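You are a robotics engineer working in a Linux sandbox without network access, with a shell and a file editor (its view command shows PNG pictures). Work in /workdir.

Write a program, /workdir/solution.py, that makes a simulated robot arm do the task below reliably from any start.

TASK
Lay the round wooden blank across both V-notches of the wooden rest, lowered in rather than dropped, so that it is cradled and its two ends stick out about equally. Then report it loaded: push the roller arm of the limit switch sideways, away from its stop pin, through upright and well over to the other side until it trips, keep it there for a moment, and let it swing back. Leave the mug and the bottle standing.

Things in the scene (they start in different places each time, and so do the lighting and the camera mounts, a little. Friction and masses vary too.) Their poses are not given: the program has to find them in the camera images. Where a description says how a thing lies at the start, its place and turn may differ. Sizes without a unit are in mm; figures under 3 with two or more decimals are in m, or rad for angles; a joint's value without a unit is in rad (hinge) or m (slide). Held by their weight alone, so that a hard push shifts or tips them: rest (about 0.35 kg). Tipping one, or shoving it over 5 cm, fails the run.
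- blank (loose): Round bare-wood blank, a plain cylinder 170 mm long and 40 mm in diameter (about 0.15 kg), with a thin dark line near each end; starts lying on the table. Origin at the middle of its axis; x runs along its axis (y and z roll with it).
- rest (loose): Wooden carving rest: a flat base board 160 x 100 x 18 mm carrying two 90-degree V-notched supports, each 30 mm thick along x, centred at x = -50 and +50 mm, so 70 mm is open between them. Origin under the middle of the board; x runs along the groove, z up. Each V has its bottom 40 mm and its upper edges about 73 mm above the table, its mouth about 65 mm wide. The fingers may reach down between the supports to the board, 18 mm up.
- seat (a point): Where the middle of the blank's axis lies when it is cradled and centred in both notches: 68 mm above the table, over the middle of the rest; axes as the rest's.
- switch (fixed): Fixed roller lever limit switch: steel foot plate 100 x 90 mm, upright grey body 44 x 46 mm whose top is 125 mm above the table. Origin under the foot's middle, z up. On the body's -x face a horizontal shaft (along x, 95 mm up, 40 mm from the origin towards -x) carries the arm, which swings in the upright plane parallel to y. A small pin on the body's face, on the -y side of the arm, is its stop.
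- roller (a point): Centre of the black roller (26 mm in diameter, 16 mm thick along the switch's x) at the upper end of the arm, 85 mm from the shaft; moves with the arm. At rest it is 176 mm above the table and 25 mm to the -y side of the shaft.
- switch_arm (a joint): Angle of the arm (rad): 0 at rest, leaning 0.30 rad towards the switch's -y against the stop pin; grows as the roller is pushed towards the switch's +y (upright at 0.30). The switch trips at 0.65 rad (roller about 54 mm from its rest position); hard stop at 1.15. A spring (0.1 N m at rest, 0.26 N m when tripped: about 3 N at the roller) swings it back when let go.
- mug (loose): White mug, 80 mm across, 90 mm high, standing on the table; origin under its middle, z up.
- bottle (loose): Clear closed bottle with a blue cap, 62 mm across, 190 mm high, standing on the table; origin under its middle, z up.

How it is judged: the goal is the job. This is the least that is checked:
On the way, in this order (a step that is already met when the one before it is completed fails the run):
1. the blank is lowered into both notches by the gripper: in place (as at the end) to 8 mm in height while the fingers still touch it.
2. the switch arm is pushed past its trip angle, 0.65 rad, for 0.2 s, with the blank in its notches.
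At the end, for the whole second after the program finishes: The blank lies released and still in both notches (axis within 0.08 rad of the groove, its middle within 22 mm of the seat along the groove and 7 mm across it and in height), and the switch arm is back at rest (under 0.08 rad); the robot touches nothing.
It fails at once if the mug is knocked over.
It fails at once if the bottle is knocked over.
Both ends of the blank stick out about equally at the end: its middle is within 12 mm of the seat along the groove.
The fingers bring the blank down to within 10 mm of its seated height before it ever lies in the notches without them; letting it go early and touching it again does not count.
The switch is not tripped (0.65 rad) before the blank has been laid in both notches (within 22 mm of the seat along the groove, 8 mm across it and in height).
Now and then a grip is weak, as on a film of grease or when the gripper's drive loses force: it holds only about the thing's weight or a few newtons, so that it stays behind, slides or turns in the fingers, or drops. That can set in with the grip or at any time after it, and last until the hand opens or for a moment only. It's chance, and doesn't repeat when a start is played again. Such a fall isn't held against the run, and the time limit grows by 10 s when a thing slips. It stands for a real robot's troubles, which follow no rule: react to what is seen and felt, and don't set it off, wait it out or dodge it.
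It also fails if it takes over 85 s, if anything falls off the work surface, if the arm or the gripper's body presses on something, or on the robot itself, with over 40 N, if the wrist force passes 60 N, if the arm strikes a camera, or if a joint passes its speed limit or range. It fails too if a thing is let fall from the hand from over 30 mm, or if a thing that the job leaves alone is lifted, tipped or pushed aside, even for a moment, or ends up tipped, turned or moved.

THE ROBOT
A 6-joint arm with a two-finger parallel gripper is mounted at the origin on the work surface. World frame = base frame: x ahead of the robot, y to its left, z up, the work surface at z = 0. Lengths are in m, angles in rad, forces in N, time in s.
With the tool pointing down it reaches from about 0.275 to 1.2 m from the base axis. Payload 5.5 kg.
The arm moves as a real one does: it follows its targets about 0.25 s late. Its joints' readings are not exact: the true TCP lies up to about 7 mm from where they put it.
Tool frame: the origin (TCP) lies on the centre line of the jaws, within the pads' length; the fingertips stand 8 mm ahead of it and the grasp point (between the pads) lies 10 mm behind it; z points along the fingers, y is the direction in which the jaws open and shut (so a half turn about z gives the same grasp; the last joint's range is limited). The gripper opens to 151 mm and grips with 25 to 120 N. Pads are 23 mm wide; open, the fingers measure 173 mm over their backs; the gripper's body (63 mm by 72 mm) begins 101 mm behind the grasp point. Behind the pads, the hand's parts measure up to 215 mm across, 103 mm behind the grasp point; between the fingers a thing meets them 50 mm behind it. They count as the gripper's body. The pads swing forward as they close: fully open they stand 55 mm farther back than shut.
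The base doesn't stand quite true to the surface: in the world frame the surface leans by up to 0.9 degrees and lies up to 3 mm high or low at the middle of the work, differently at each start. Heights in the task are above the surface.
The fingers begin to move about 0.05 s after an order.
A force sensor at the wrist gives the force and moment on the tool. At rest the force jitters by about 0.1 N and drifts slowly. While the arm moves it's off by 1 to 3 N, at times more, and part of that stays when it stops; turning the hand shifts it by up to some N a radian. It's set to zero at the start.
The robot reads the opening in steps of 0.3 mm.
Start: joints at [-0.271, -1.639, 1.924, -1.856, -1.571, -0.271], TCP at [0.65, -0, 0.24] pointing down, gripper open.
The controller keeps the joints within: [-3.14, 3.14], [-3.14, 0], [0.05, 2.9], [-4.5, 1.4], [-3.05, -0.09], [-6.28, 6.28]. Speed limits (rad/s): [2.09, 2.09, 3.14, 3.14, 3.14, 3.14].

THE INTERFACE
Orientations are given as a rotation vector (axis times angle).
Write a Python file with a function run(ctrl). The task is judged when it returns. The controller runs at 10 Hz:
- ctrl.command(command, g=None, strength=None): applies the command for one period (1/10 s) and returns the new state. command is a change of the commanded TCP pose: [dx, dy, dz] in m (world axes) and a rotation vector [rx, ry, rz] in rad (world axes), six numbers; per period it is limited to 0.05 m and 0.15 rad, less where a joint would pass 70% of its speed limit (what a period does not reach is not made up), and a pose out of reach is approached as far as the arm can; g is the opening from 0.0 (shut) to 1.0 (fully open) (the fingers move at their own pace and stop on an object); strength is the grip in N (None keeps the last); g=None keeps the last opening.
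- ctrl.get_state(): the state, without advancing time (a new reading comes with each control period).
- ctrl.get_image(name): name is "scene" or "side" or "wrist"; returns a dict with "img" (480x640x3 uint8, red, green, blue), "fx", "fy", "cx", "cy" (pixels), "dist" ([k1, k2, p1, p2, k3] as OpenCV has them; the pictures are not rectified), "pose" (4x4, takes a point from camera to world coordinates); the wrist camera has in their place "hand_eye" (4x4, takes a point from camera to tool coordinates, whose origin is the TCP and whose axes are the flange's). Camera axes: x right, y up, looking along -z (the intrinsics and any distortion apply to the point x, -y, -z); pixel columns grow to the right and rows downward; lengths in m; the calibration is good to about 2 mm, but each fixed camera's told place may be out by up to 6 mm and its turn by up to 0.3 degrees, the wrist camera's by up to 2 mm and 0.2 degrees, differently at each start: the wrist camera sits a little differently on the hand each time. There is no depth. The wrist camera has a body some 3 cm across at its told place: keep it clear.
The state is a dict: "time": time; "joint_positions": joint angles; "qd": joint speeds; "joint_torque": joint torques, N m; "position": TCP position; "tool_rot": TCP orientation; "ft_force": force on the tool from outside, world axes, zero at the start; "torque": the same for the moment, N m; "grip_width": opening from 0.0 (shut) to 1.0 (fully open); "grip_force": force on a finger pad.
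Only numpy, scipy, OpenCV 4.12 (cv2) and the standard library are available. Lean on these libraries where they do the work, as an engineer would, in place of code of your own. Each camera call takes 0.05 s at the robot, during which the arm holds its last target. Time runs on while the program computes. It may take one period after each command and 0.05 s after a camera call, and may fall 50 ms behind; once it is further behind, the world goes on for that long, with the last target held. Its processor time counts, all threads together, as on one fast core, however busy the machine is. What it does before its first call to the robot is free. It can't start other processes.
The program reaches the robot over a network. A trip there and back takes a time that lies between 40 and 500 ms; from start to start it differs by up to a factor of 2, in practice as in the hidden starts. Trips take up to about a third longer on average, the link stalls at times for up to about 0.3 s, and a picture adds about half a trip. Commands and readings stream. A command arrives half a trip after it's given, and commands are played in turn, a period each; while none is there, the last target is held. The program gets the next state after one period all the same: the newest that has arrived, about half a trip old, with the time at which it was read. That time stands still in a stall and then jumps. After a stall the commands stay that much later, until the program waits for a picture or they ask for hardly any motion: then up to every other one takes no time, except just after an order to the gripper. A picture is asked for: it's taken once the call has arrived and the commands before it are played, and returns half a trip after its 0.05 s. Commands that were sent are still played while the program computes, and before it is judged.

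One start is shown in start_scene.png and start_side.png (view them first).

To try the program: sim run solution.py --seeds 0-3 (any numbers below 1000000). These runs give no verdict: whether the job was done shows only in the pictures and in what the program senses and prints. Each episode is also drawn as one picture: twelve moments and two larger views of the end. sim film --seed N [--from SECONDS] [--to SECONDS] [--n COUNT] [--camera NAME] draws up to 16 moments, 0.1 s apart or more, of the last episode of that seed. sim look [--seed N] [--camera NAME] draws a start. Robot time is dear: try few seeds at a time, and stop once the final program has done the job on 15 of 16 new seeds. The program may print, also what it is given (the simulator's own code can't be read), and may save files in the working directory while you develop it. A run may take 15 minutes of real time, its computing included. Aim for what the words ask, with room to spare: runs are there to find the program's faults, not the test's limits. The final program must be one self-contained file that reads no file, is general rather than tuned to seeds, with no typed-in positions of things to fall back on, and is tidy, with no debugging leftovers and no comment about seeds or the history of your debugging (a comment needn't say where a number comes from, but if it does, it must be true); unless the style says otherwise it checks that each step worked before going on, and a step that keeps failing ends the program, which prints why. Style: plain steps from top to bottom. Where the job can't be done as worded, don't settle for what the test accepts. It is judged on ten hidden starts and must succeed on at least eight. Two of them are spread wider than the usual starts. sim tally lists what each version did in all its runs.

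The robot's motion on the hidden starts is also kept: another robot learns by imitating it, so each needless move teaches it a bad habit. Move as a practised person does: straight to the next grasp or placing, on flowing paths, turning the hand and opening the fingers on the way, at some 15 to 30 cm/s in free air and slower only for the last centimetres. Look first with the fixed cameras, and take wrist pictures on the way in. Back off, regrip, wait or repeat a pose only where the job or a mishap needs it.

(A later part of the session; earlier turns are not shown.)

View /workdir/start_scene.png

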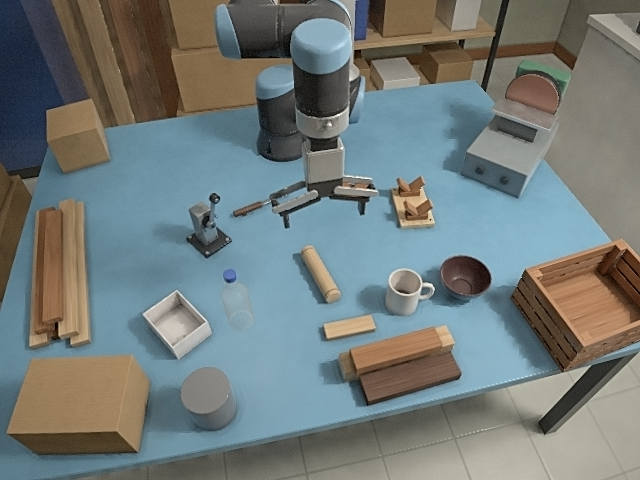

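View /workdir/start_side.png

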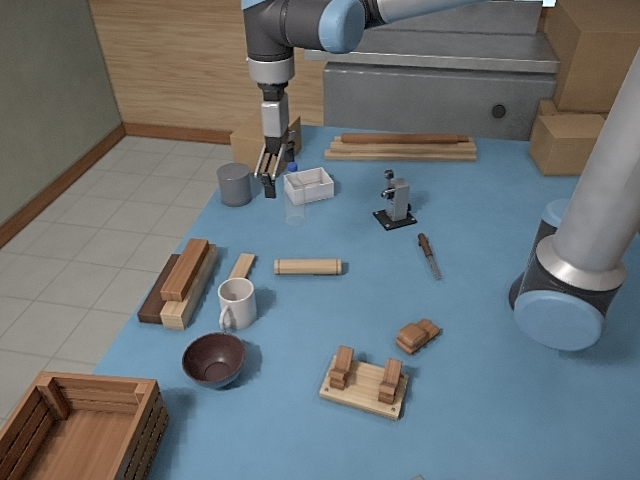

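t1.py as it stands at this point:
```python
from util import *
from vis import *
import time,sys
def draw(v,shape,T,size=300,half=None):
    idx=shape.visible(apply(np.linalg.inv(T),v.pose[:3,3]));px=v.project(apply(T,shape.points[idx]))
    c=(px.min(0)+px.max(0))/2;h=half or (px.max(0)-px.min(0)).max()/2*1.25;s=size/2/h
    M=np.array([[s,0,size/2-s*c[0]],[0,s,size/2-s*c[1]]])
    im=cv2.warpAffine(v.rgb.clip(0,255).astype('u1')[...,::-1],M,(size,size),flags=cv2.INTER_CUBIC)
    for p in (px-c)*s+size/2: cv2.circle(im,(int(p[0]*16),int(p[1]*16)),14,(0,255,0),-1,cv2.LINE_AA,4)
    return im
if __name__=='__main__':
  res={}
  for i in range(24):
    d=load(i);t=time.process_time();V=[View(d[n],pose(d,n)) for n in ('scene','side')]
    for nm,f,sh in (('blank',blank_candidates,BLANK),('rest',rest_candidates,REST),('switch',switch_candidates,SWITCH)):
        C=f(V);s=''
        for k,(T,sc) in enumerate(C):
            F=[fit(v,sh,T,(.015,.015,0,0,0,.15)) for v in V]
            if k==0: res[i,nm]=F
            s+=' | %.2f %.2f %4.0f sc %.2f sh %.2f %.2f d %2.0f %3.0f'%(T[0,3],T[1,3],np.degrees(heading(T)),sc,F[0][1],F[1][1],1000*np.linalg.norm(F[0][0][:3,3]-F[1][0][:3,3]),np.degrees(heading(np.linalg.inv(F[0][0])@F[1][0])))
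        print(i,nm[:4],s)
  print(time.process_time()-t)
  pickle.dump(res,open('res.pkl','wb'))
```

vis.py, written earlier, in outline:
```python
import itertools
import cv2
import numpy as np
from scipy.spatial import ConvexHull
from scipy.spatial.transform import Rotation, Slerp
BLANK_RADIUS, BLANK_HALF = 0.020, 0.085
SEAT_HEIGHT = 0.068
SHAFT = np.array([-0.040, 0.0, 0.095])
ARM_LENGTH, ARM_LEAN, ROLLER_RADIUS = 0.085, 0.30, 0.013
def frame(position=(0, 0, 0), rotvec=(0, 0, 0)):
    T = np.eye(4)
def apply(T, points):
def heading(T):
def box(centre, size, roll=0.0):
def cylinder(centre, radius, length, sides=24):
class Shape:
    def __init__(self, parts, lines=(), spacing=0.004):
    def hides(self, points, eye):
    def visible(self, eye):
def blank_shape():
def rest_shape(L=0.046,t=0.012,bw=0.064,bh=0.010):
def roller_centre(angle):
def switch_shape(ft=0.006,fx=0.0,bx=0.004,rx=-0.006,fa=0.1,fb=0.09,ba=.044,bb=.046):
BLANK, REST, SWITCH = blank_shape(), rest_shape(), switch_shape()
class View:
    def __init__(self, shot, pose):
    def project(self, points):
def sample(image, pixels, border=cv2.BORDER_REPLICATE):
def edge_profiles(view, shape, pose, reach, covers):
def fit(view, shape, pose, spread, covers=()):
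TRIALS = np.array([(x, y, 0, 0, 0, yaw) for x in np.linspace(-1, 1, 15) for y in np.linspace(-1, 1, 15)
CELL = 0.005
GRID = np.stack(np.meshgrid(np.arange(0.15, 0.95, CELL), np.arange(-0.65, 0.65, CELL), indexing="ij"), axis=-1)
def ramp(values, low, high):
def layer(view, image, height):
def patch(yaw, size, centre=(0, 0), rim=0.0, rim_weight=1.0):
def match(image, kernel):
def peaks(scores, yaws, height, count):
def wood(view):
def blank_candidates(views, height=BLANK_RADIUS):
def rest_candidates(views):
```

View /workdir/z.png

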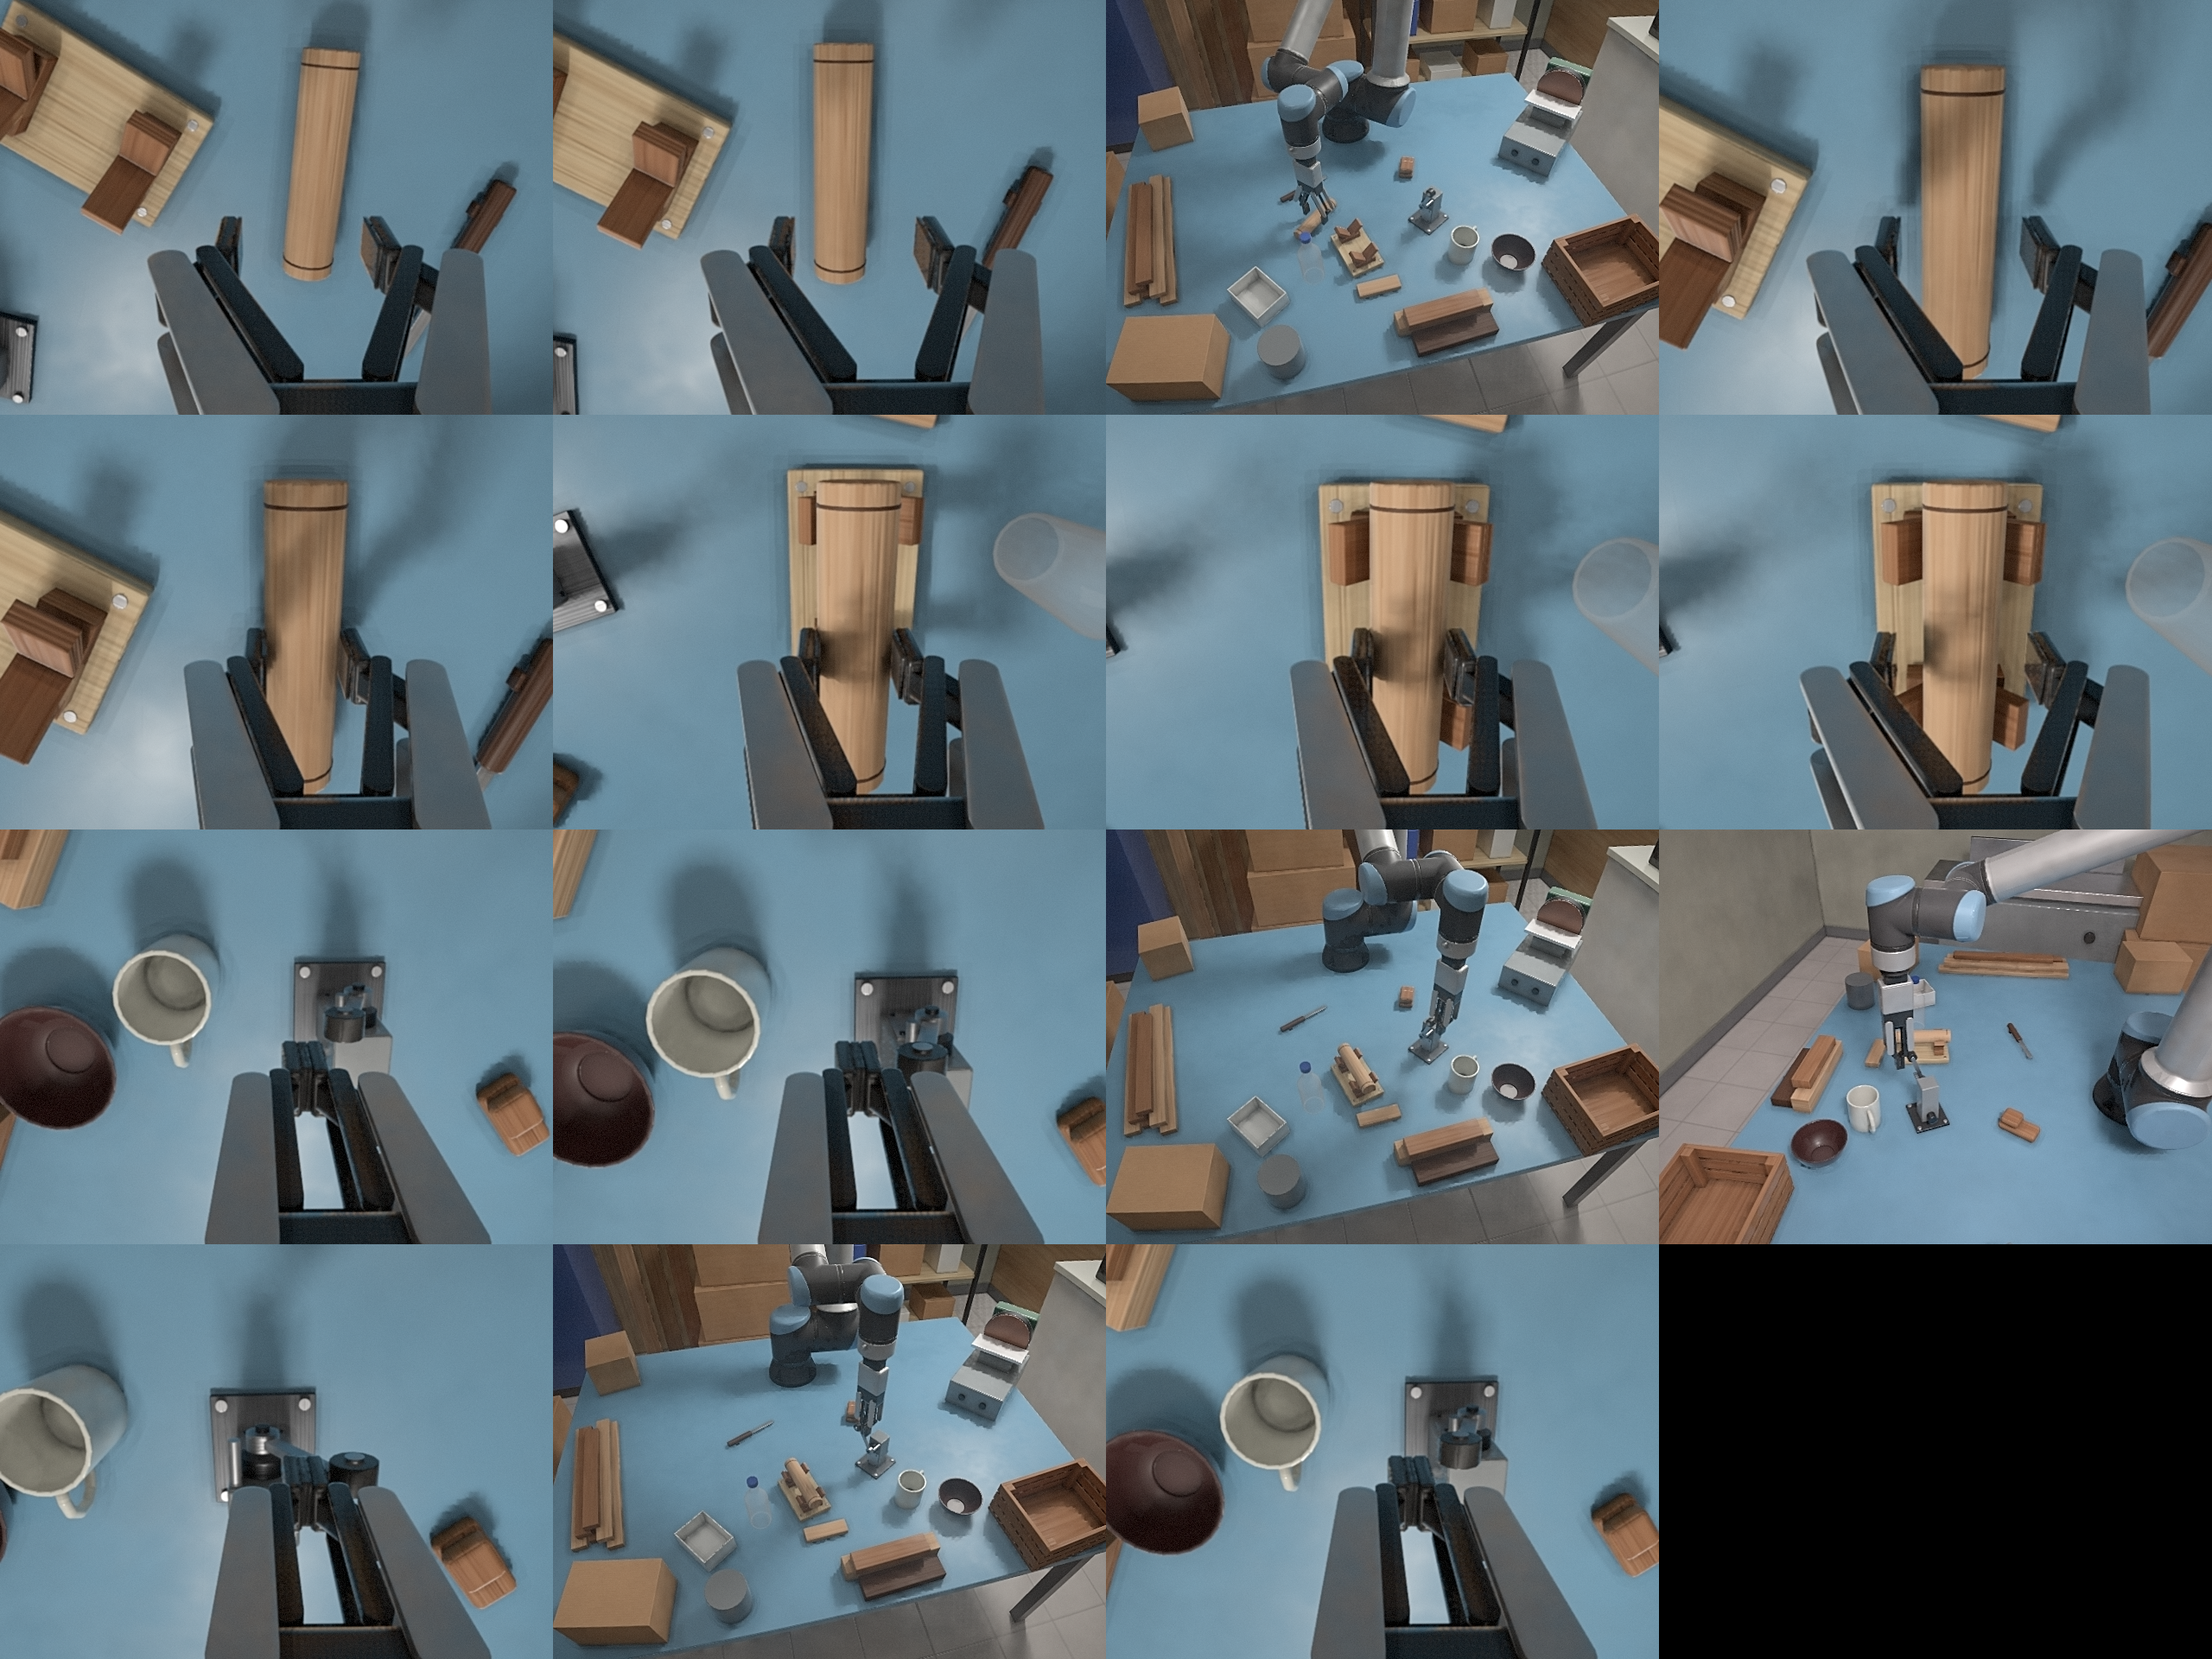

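```bash
cd /workdir; cat > t4.py <<'E'
from t1 import *
np.set_printoptions(precision=1,suppress=True)
log,pics=pickle.load(open('data/probe0.pkl','rb'))
W=[p for p in pics if p['name']=='wrist']
def tool(p): s=p['after'];return frame(s['position'],s['tool_rot'])
V=[View(p['shot'],tool(p)@p['shot']['hand_eye']) for p in W]
def hand(w):
    back=0.08-np.sqrt(0.08**2-min(w/2,.076)**2);parts=[box((0,0,-0.16),(0.07,0.08,0.10))]
    for s in (-1,1):
        parts.append(box((0,s*(w/2+0.008),-0.012-back),(0.027,0.018,0.044)))
        parts.append(np.array([(x,s*y,z) for x in (-.02,.02) for y,z in ((w/2+.006,-.028-back),(w/2+.04,-.028-back),(.004,-.112),(.04,-.112))]))
    return Shape(parts)
ims=[]
for k in (1,3,6,7):
    ims.append(draw(V[k],hand(W[k]['after']['grip_width']*.151),tool(W[k]),600,220))
yaw=lambda k:heading(tool(W[k]))
def rep(n,T,s,k): print(n,'%.2f'%s,T[:3,3]*1e3,'tool',apply(np.linalg.inv(tool(W[k])),T[:3,3])*1e3,'pitch %.1f yaw %.1f'%(np.degrees(np.arcsin(T[2,0])),np.degrees(heading(T)-yaw(k))))
cov=lambda k:[(hand(W[k]['after']['grip_width']*.151),tool(W[k]))]
for k in (0,1,2,3):
    T,s=fit(V[k],BLANK,frame((.46,-.17,.025),(0,0,yaw(1))),(.02,.02,.01,0,0.02,.1),cov(k));rep('blank%d'%k,T,s,k)
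print(W[0]['before']['position']*1e3,W[0]['after']['position']*1e3)
for k in (4,5,6):
    T,s=fit(V[k],BLANK,frame(tool(W[k])[:3,3],(0,0,yaw(k))),(.015,.002,.008,0,.1,.01),cov(k));rep('held%d'%k,T,s,k)
    if k==4: ims.append(draw(V[k],BLANK,T,600))
    Q,s=fit(V[k],REST,frame((.6,-.065,0),(0,0,yaw(k))),(.02,.02,.01,0,0,.06),cov(k)+[(BLANK,T)]);rep('rest',Q,s,k)
    if k==4: ims.append(draw(V[k],REST,Q,600))
S,s=fit(V[7],SWITCH,frame((.525,.185,0),(0,0,yaw(7)+np.pi)),(.02,.02,.01,0,0,.06),cov(7));rep('sw',S,s,7);ims.append(draw(V[7],SWITCH,S,600))
RO=Shape([cylinder(np.zeros(3),.013,.016)])
for k in (8,9,10):
    out=[]
    for a in np.arange(0,1.16,.08):
        T,s=fit(V[k],RO,S@frame(roller_centre(a)+[-.006,0,0]),(.003,.004,.002,0,0,0),cov(k));q=apply(np.linalg.inv(S),T[:3,3])-SHAFT;out.append((s,np.arctan2(q[1],q[2])+.3,T))
    print(k,' '.join('%.2f@%.2f'%o[:2] for o in out));T=max(out,key=lambda o:o[0])[2];rep('roller',T,0,k)
    if k==9: ims.append(draw(V[k],RO,T,600,100))
cv2.imwrite('z.png',np.vstack([np.hstack(ims[i:i+4]) for i in (0,4)]))
E
python3 t4.py
```

View /workdir/z.png

```text
blank0 0.97 [ 453.2 -180.9   21.8] tool [  6.   20.2 103. ] pitch -0.3 yaw -4.2
blank1 0.94 [ 463.4 -173.7   27.8] tool [ 9.6 -2.3 92.2] pitch -0.7 yaw -0.1
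blank2 0.97 [ 463.4 -173.7   25.4] tool [-0.1  0.   2.5] pitch -1.0 yaw 0.0
blank3 0.93 [ 463.  -174.7   25.2] tool [-0.2  1.   3.1] pitch -1.1 yaw -0.1
[ 505.7 -126.9  151.1] [ 462.9 -162.2  124.8]
held4 0.90 [596.2 -64.1 148.4] tool [-0.3  0.6  1.4] pitch -1.8 yaw -0.1
rest 0.71 [603.9 -69.9   7.5] tool [  5.7   8.2 142.4] pitch 0.0 yaw -0.0
held5 0.86 [604.  -70.4  78.8] tool [-0.4  0.5 -2.2] pitch -1.3 yaw -0.1
rest 0.70 [603.8 -70.6   6.5] tool [-0.7  0.7 70.1] pitch 0.0 yaw -0.1
held6 0.79 [603.8 -70.5  78.3] tool [-0.3  0.5 -2. ] pitch -1.2 yaw -0.1
rest 0.67 [603.8 -70.6   6.7] tool [-0.4  0.6 69.5] pitch 0.0 yaw -0.0
sw 0.61 [524.8 185.1   0.9] tool [-43.5  55.9 229.1] pitch 0.0 yaw 179.8
8 0.00@0.00 0.44@0.07 0.26@0.17 0.04@0.24 0.12@0.34 0.08@0.38 0.05@0.50 0.00@0.55 0.00@0.64 0.00@0.72 0.00@0.80 0.00@0.88 0.00@0.96 0.00@1.04 0.00@1.12
roller 0.00 [566.1 155.2 178.6] tool [ 1.  40.6 -4.5] pitch 0.0 yaw 180.2
9 0.00@0.00 0.00@0.08 0.00@0.16 0.00@0.24 0.00@0.32 0.00@0.40 0.00@0.48 0.00@0.56 0.00@0.64 0.00@0.72 0.00@0.80 0.00@0.88 0.00@0.93 0.00@1.00 0.07@1.13
roller 0.00 [496.6 110.5 153.5] tool [ 2.5 43.5 13.7] pitch 0.0 yaw 180.2
10 0.73@0.02 0.77@0.03 0.23@0.17 0.09@0.22 0.19@0.33 0.18@0.39 0.00@0.49 0.02@0.55 0.00@0.64 0.00@0.72 0.00@0.80 0.00@0.88 0.00@0.96 0.00@1.04 0.00@1.12
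roller 0.00 [568.3 159.  178.7] tool [-1.2 36.9 42.9] pitch 0.0 yaw 180.2
```

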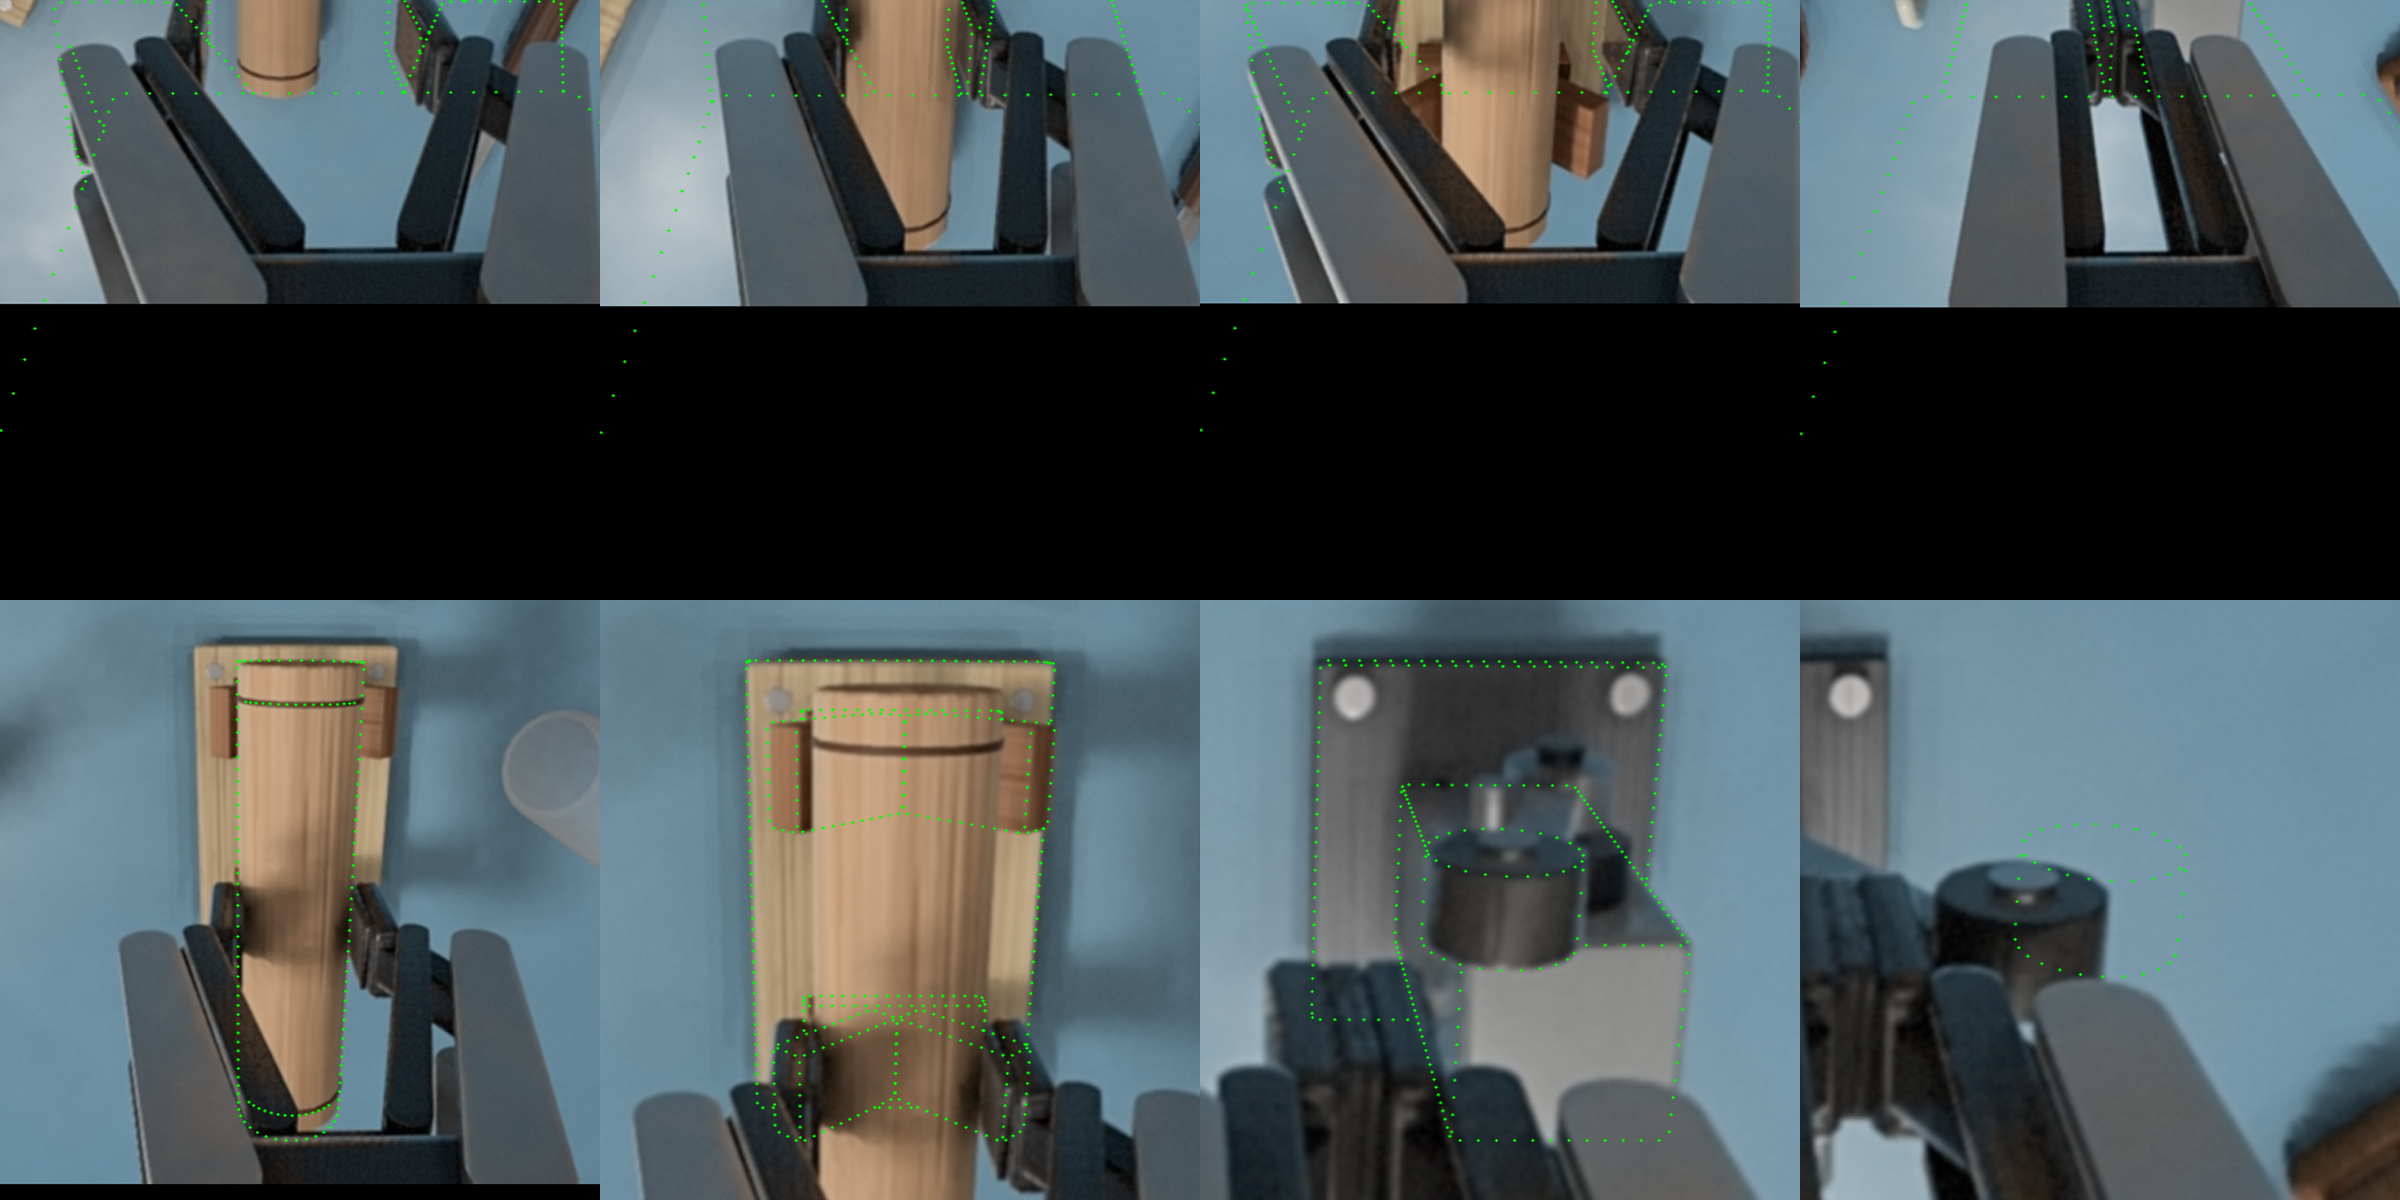

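```bash
cd /workdir; python3 - <<'E'
s=open('t4.py').read()
s=s.replace("box((0,0,-0.16),(0.07,0.08,0.10))","box((0,0,-0.15),(0.036,0.08,0.05))").replace("(0,s*(w/2+0.008),-0.012-back),(0.027,0.018,0.044)","(0,s*(w/2+0.008),-0.012-back),(0.025,0.015,0.042)")
s=s.replace("(-.02,.02) for y,z in ((w/2+.006,-.028-back),(w/2+.04,-.028-back),(.004,-.112),(.04,-.112))","(-.015,.015) for y,z in ((w/2+.005,-.038-back),(w/2+.042,-.038-back),(.006,-.125),(.042,-.125))")
s=s.replace("ims.append(draw(V[k],hand(W[k]['after']['grip_width']*.151),tool(W[k]),600,220))","ims.append(V[k].rgb.astype('u1')[...,::-1].copy());h=hand(W[k]['after']['grip_width']*.151);[cv2.circle(ims[-1],p.astype(int),1,(0,255,0)) for p in V[k].project(apply(tool(W[k]),h.points[h.visible(W[k]['shot']['hand_eye'][:3,3])]))];ims[-1]=cv2.resize(ims[-1][:,100:580],(600,600))")
open('t4.py','w').write(s)
E
sed -i 's/RING=0.0733/RING=0.073/' vis.py; python3 t4.py
```

View /workdir/z.png

```text
blank0 0.88 [ 453.2 -181.    21.9] tool [  6.   20.2 102.8] pitch -1.0 yaw -4.3
blank1 0.79 [ 463.7 -173.9   28.6] tool [10.  -2.3 91.4] pitch -0.4 yaw -0.1
blank2 0.94 [ 463.6 -173.7   26.1] tool [ 0.1 -0.1  1.8] pitch -1.4 yaw -0.1
blank3 0.89 [ 463.3 -174.7   26.2] tool [0.  0.8 2.1] pitch -1.5 yaw -0.3
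[ 505.7 -126.9  151.1] [ 462.9 -162.2  124.8]
held4 0.90 [596.2 -64.  147.4] tool [-0.2  0.5  2.4] pitch -2.1 yaw -0.2
rest 0.69 [603.9 -69.9   7.4] tool [  5.7   8.2 142.4] pitch 0.0 yaw -0.0
held5 0.75 [604.  -70.5  76. ] tool [-0.4  0.6  0.6] pitch -1.2 yaw -0.1
rest 0.67 [603.8 -70.7   6.4] tool [-0.7  0.7 70.2] pitch 0.0 yaw 0.0
held6 0.76 [603.9 -70.6  76.1] tool [-0.3  0.6  0.2] pitch -1.2 yaw -0.2
rest 0.62 [603.7 -70.7   6.3] tool [-0.4  0.7 70. ] pitch 0.0 yaw 0.0
sw 0.60 [524.8 185.    1.1] tool [-43.5  56.  228.9] pitch 0.0 yaw 179.7
8 0.78@0.01 0.74@0.02 0.29@0.17 0.09@0.23 0.08@0.34 0.08@0.38 0.05@0.49 0.00@0.55 0.00@0.64 0.00@0.72 0.00@0.80 0.00@0.88 0.00@0.96 0.00@1.04 0.00@1.12
roller 0.00 [569.2 158.6 177.3] tool [-0.2 36.1 -3.3] pitch 0.0 yaw 180.1
9 0.13@0.02 0.21@0.10 0.37@0.18 0.00@0.29 0.00@0.32 0.00@0.40 0.00@0.48 0.00@0.56 0.00@0.64 0.00@0.70 0.83@0.86 0.87@0.89 0.96@0.93 0.92@0.97 0.21@1.10
roller 0.00 [507.4 120.6 163.1] tool [-0.5 29.1  4.2] pitch 0.0 yaw 180.1
10 0.65@0.02 0.63@0.03 0.21@0.17 0.12@0.23 0.14@0.33 0.16@0.39 0.00@0.50 0.02@0.55 0.00@0.64 0.00@0.72 0.00@0.80 0.00@0.88 0.00@0.96 0.00@1.04 0.00@1.12
roller 0.00 [567.9 159.1 177.4] tool [-1.4 37.1 44.2] pitch 0.0 yaw 180.1
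```

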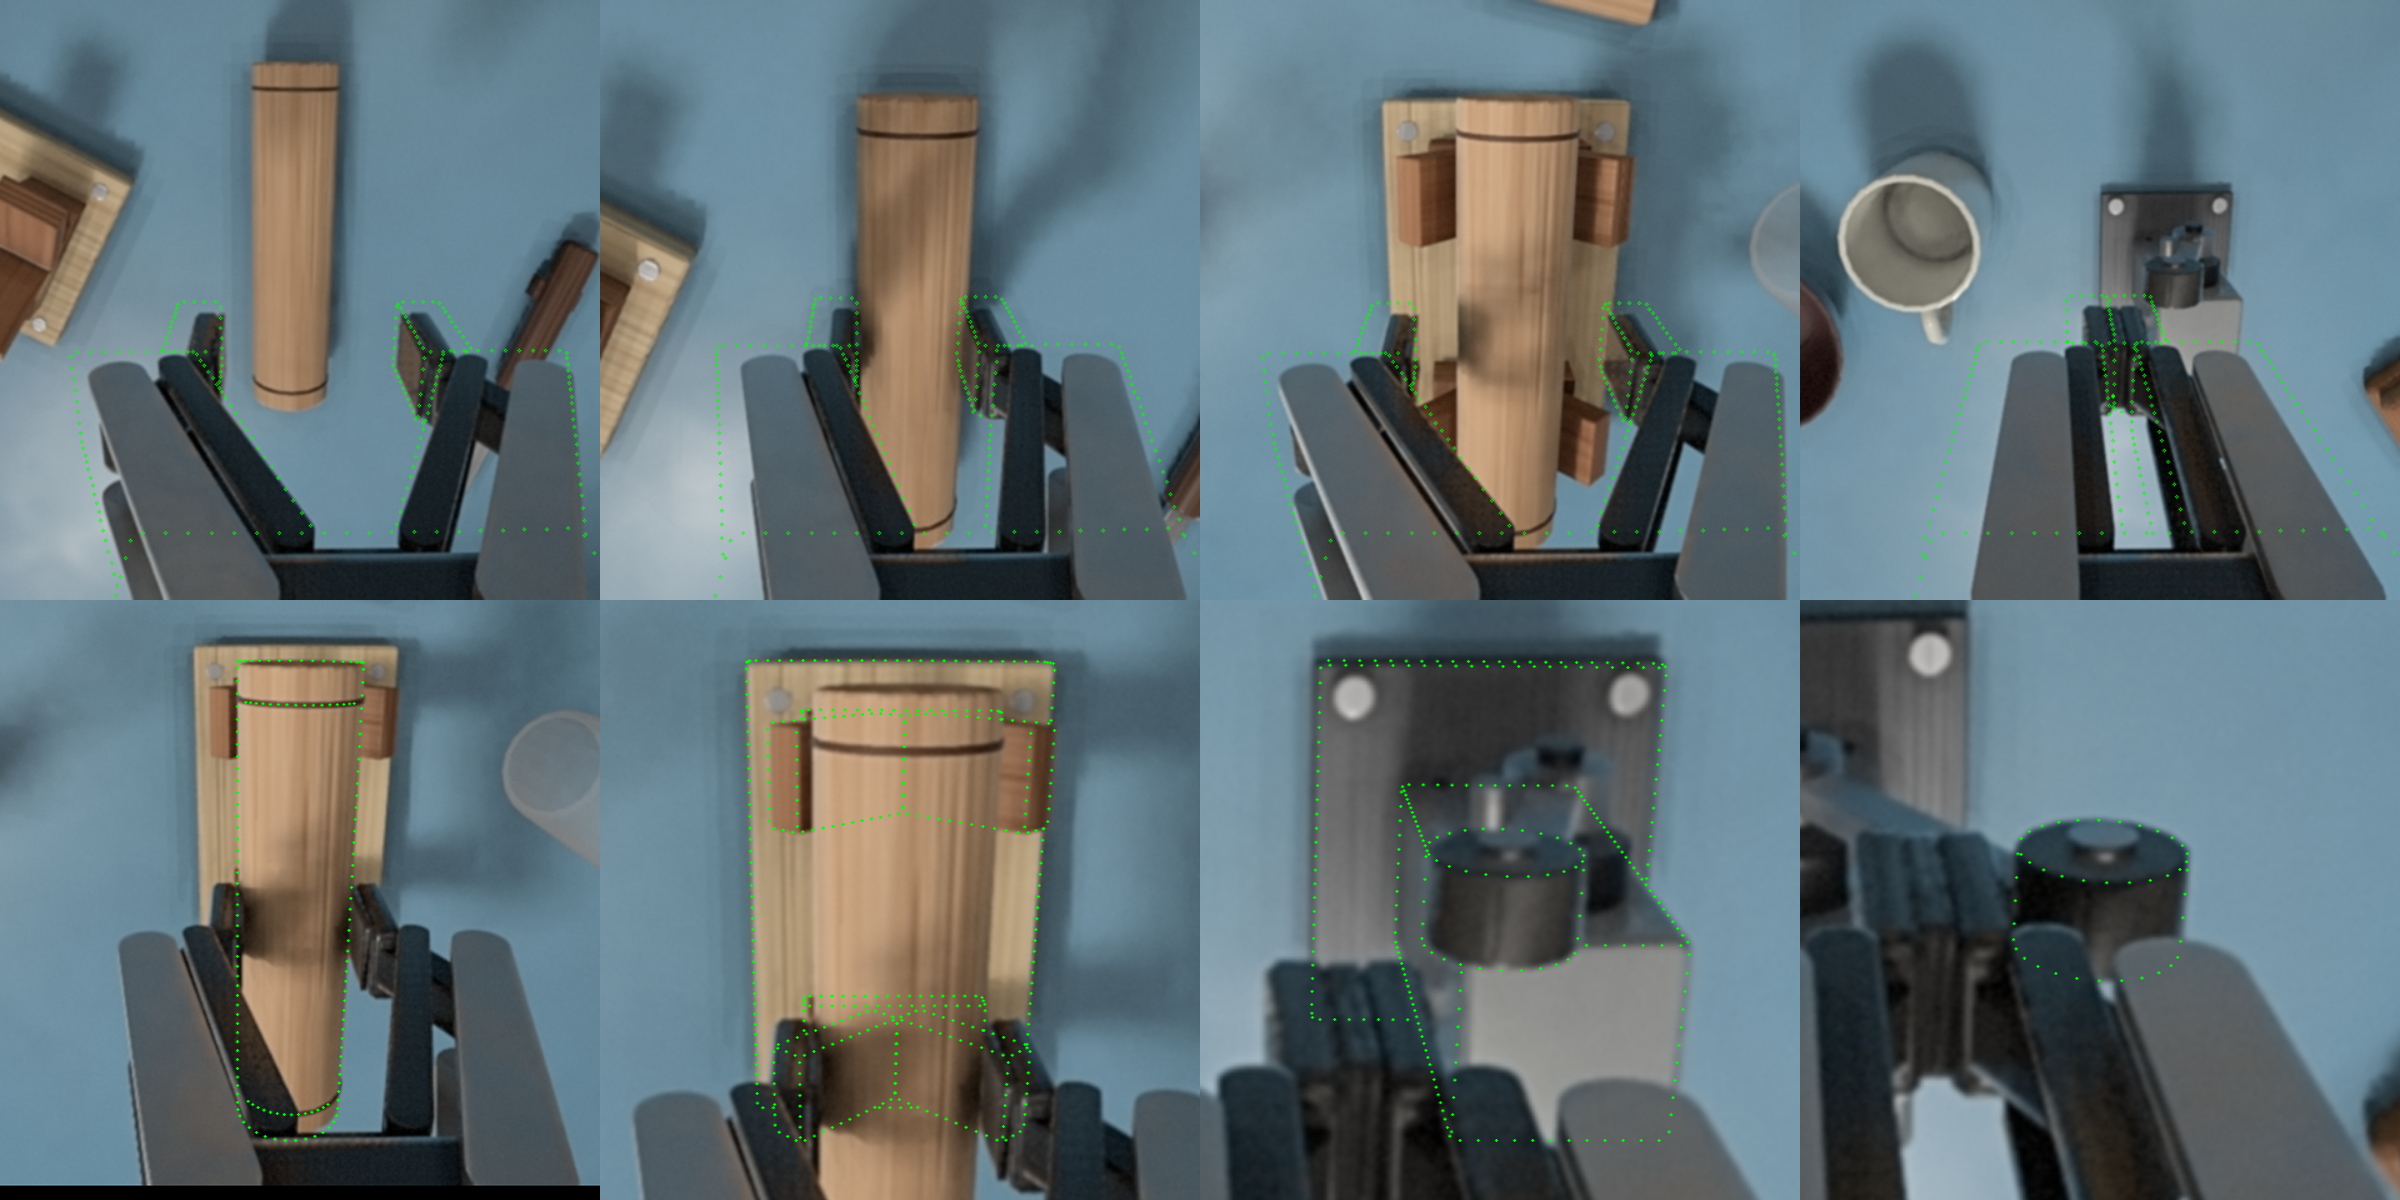

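```bash
cd /workdir; cat > t5.py <<'E'
exec(open('t4.py').read().split('ims=[]')[0])
import vis
S=[(V[1],frame((.4636,-.1738,.026),(0,0,heading(tool(W[1]))))),(V[0],frame((.453,-.181,.022),(0,0,heading(tool(W[1])))))]
res=pickle.load(open('res.pkl','rb'))
for i in (3,14,16): d=load(i);S.append((View(d['wrist'],pose(d,'wrist')),res[i,'blank'][0][0]))
for half,ring in [(.085,.072),(.085,.073),(.085,.0735),(.085,.074),(.085,.075),(.086,.074)]:
    vis.RING=ring;vis.BLANK_HALF=half;sh=blank_shape()
    print(half,ring,[('%.2f %.1f'%(s,T[2,3]*1e3)) for T,s in (fit(v,sh,T,(.02,.02,.01,0,0.02,.1)) for v,T in S)])
for i in range(0,24,3):
    d=load(i);v=View(d['scene'],pose(d,'scene'));r,g,b=cv2.split(v.rgb);m=(b-g)/(b+g+20);print(i,np.sort(m[150:400,100:550].ravel())[[-1,-50,-100,-300,-3000]].round(2)*100)
E
python3 t5.py
```

```text
0.085 0.072 ['0.76 27.9', '0.77 21.7', '0.75 27.9', '0.77 26.1', '0.71 26.4']
0.085 0.073 ['0.80 28.6', '0.87 21.8', '0.93 24.8', '0.87 25.4', '0.89 27.1']
0.085 0.0735 ['0.96 27.3', '0.94 21.0', '0.95 23.7', '0.91 24.2', '0.89 26.8']
0.085 0.074 ['0.94 26.6', '0.99 20.2', '0.95 22.9', '0.96 22.9', '0.90 26.1']
0.085 0.075 ['0.99 25.3', '0.99 18.9', '0.91 21.7', '0.91 20.7', '0.90 24.1']
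0.086 0.074 ['0.86 26.3', '0.87 19.3', '0.96 20.7', '0.93 22.1', '0.89 24.1']
0 [24. 19. 17.  7.  6.]
3 [21. 19. 16.  6.  5.]
6 [18. 14. 12.  6.  5.]
9 [22. 19. 17.  7.  6.]
12 [24. 22. 20.  7.  6.]
15 [25. 22. 20.  8.  6.]
18 [19. 17. 14.  6.  5.]
21 [22. 20. 17.  7.  6.]
```

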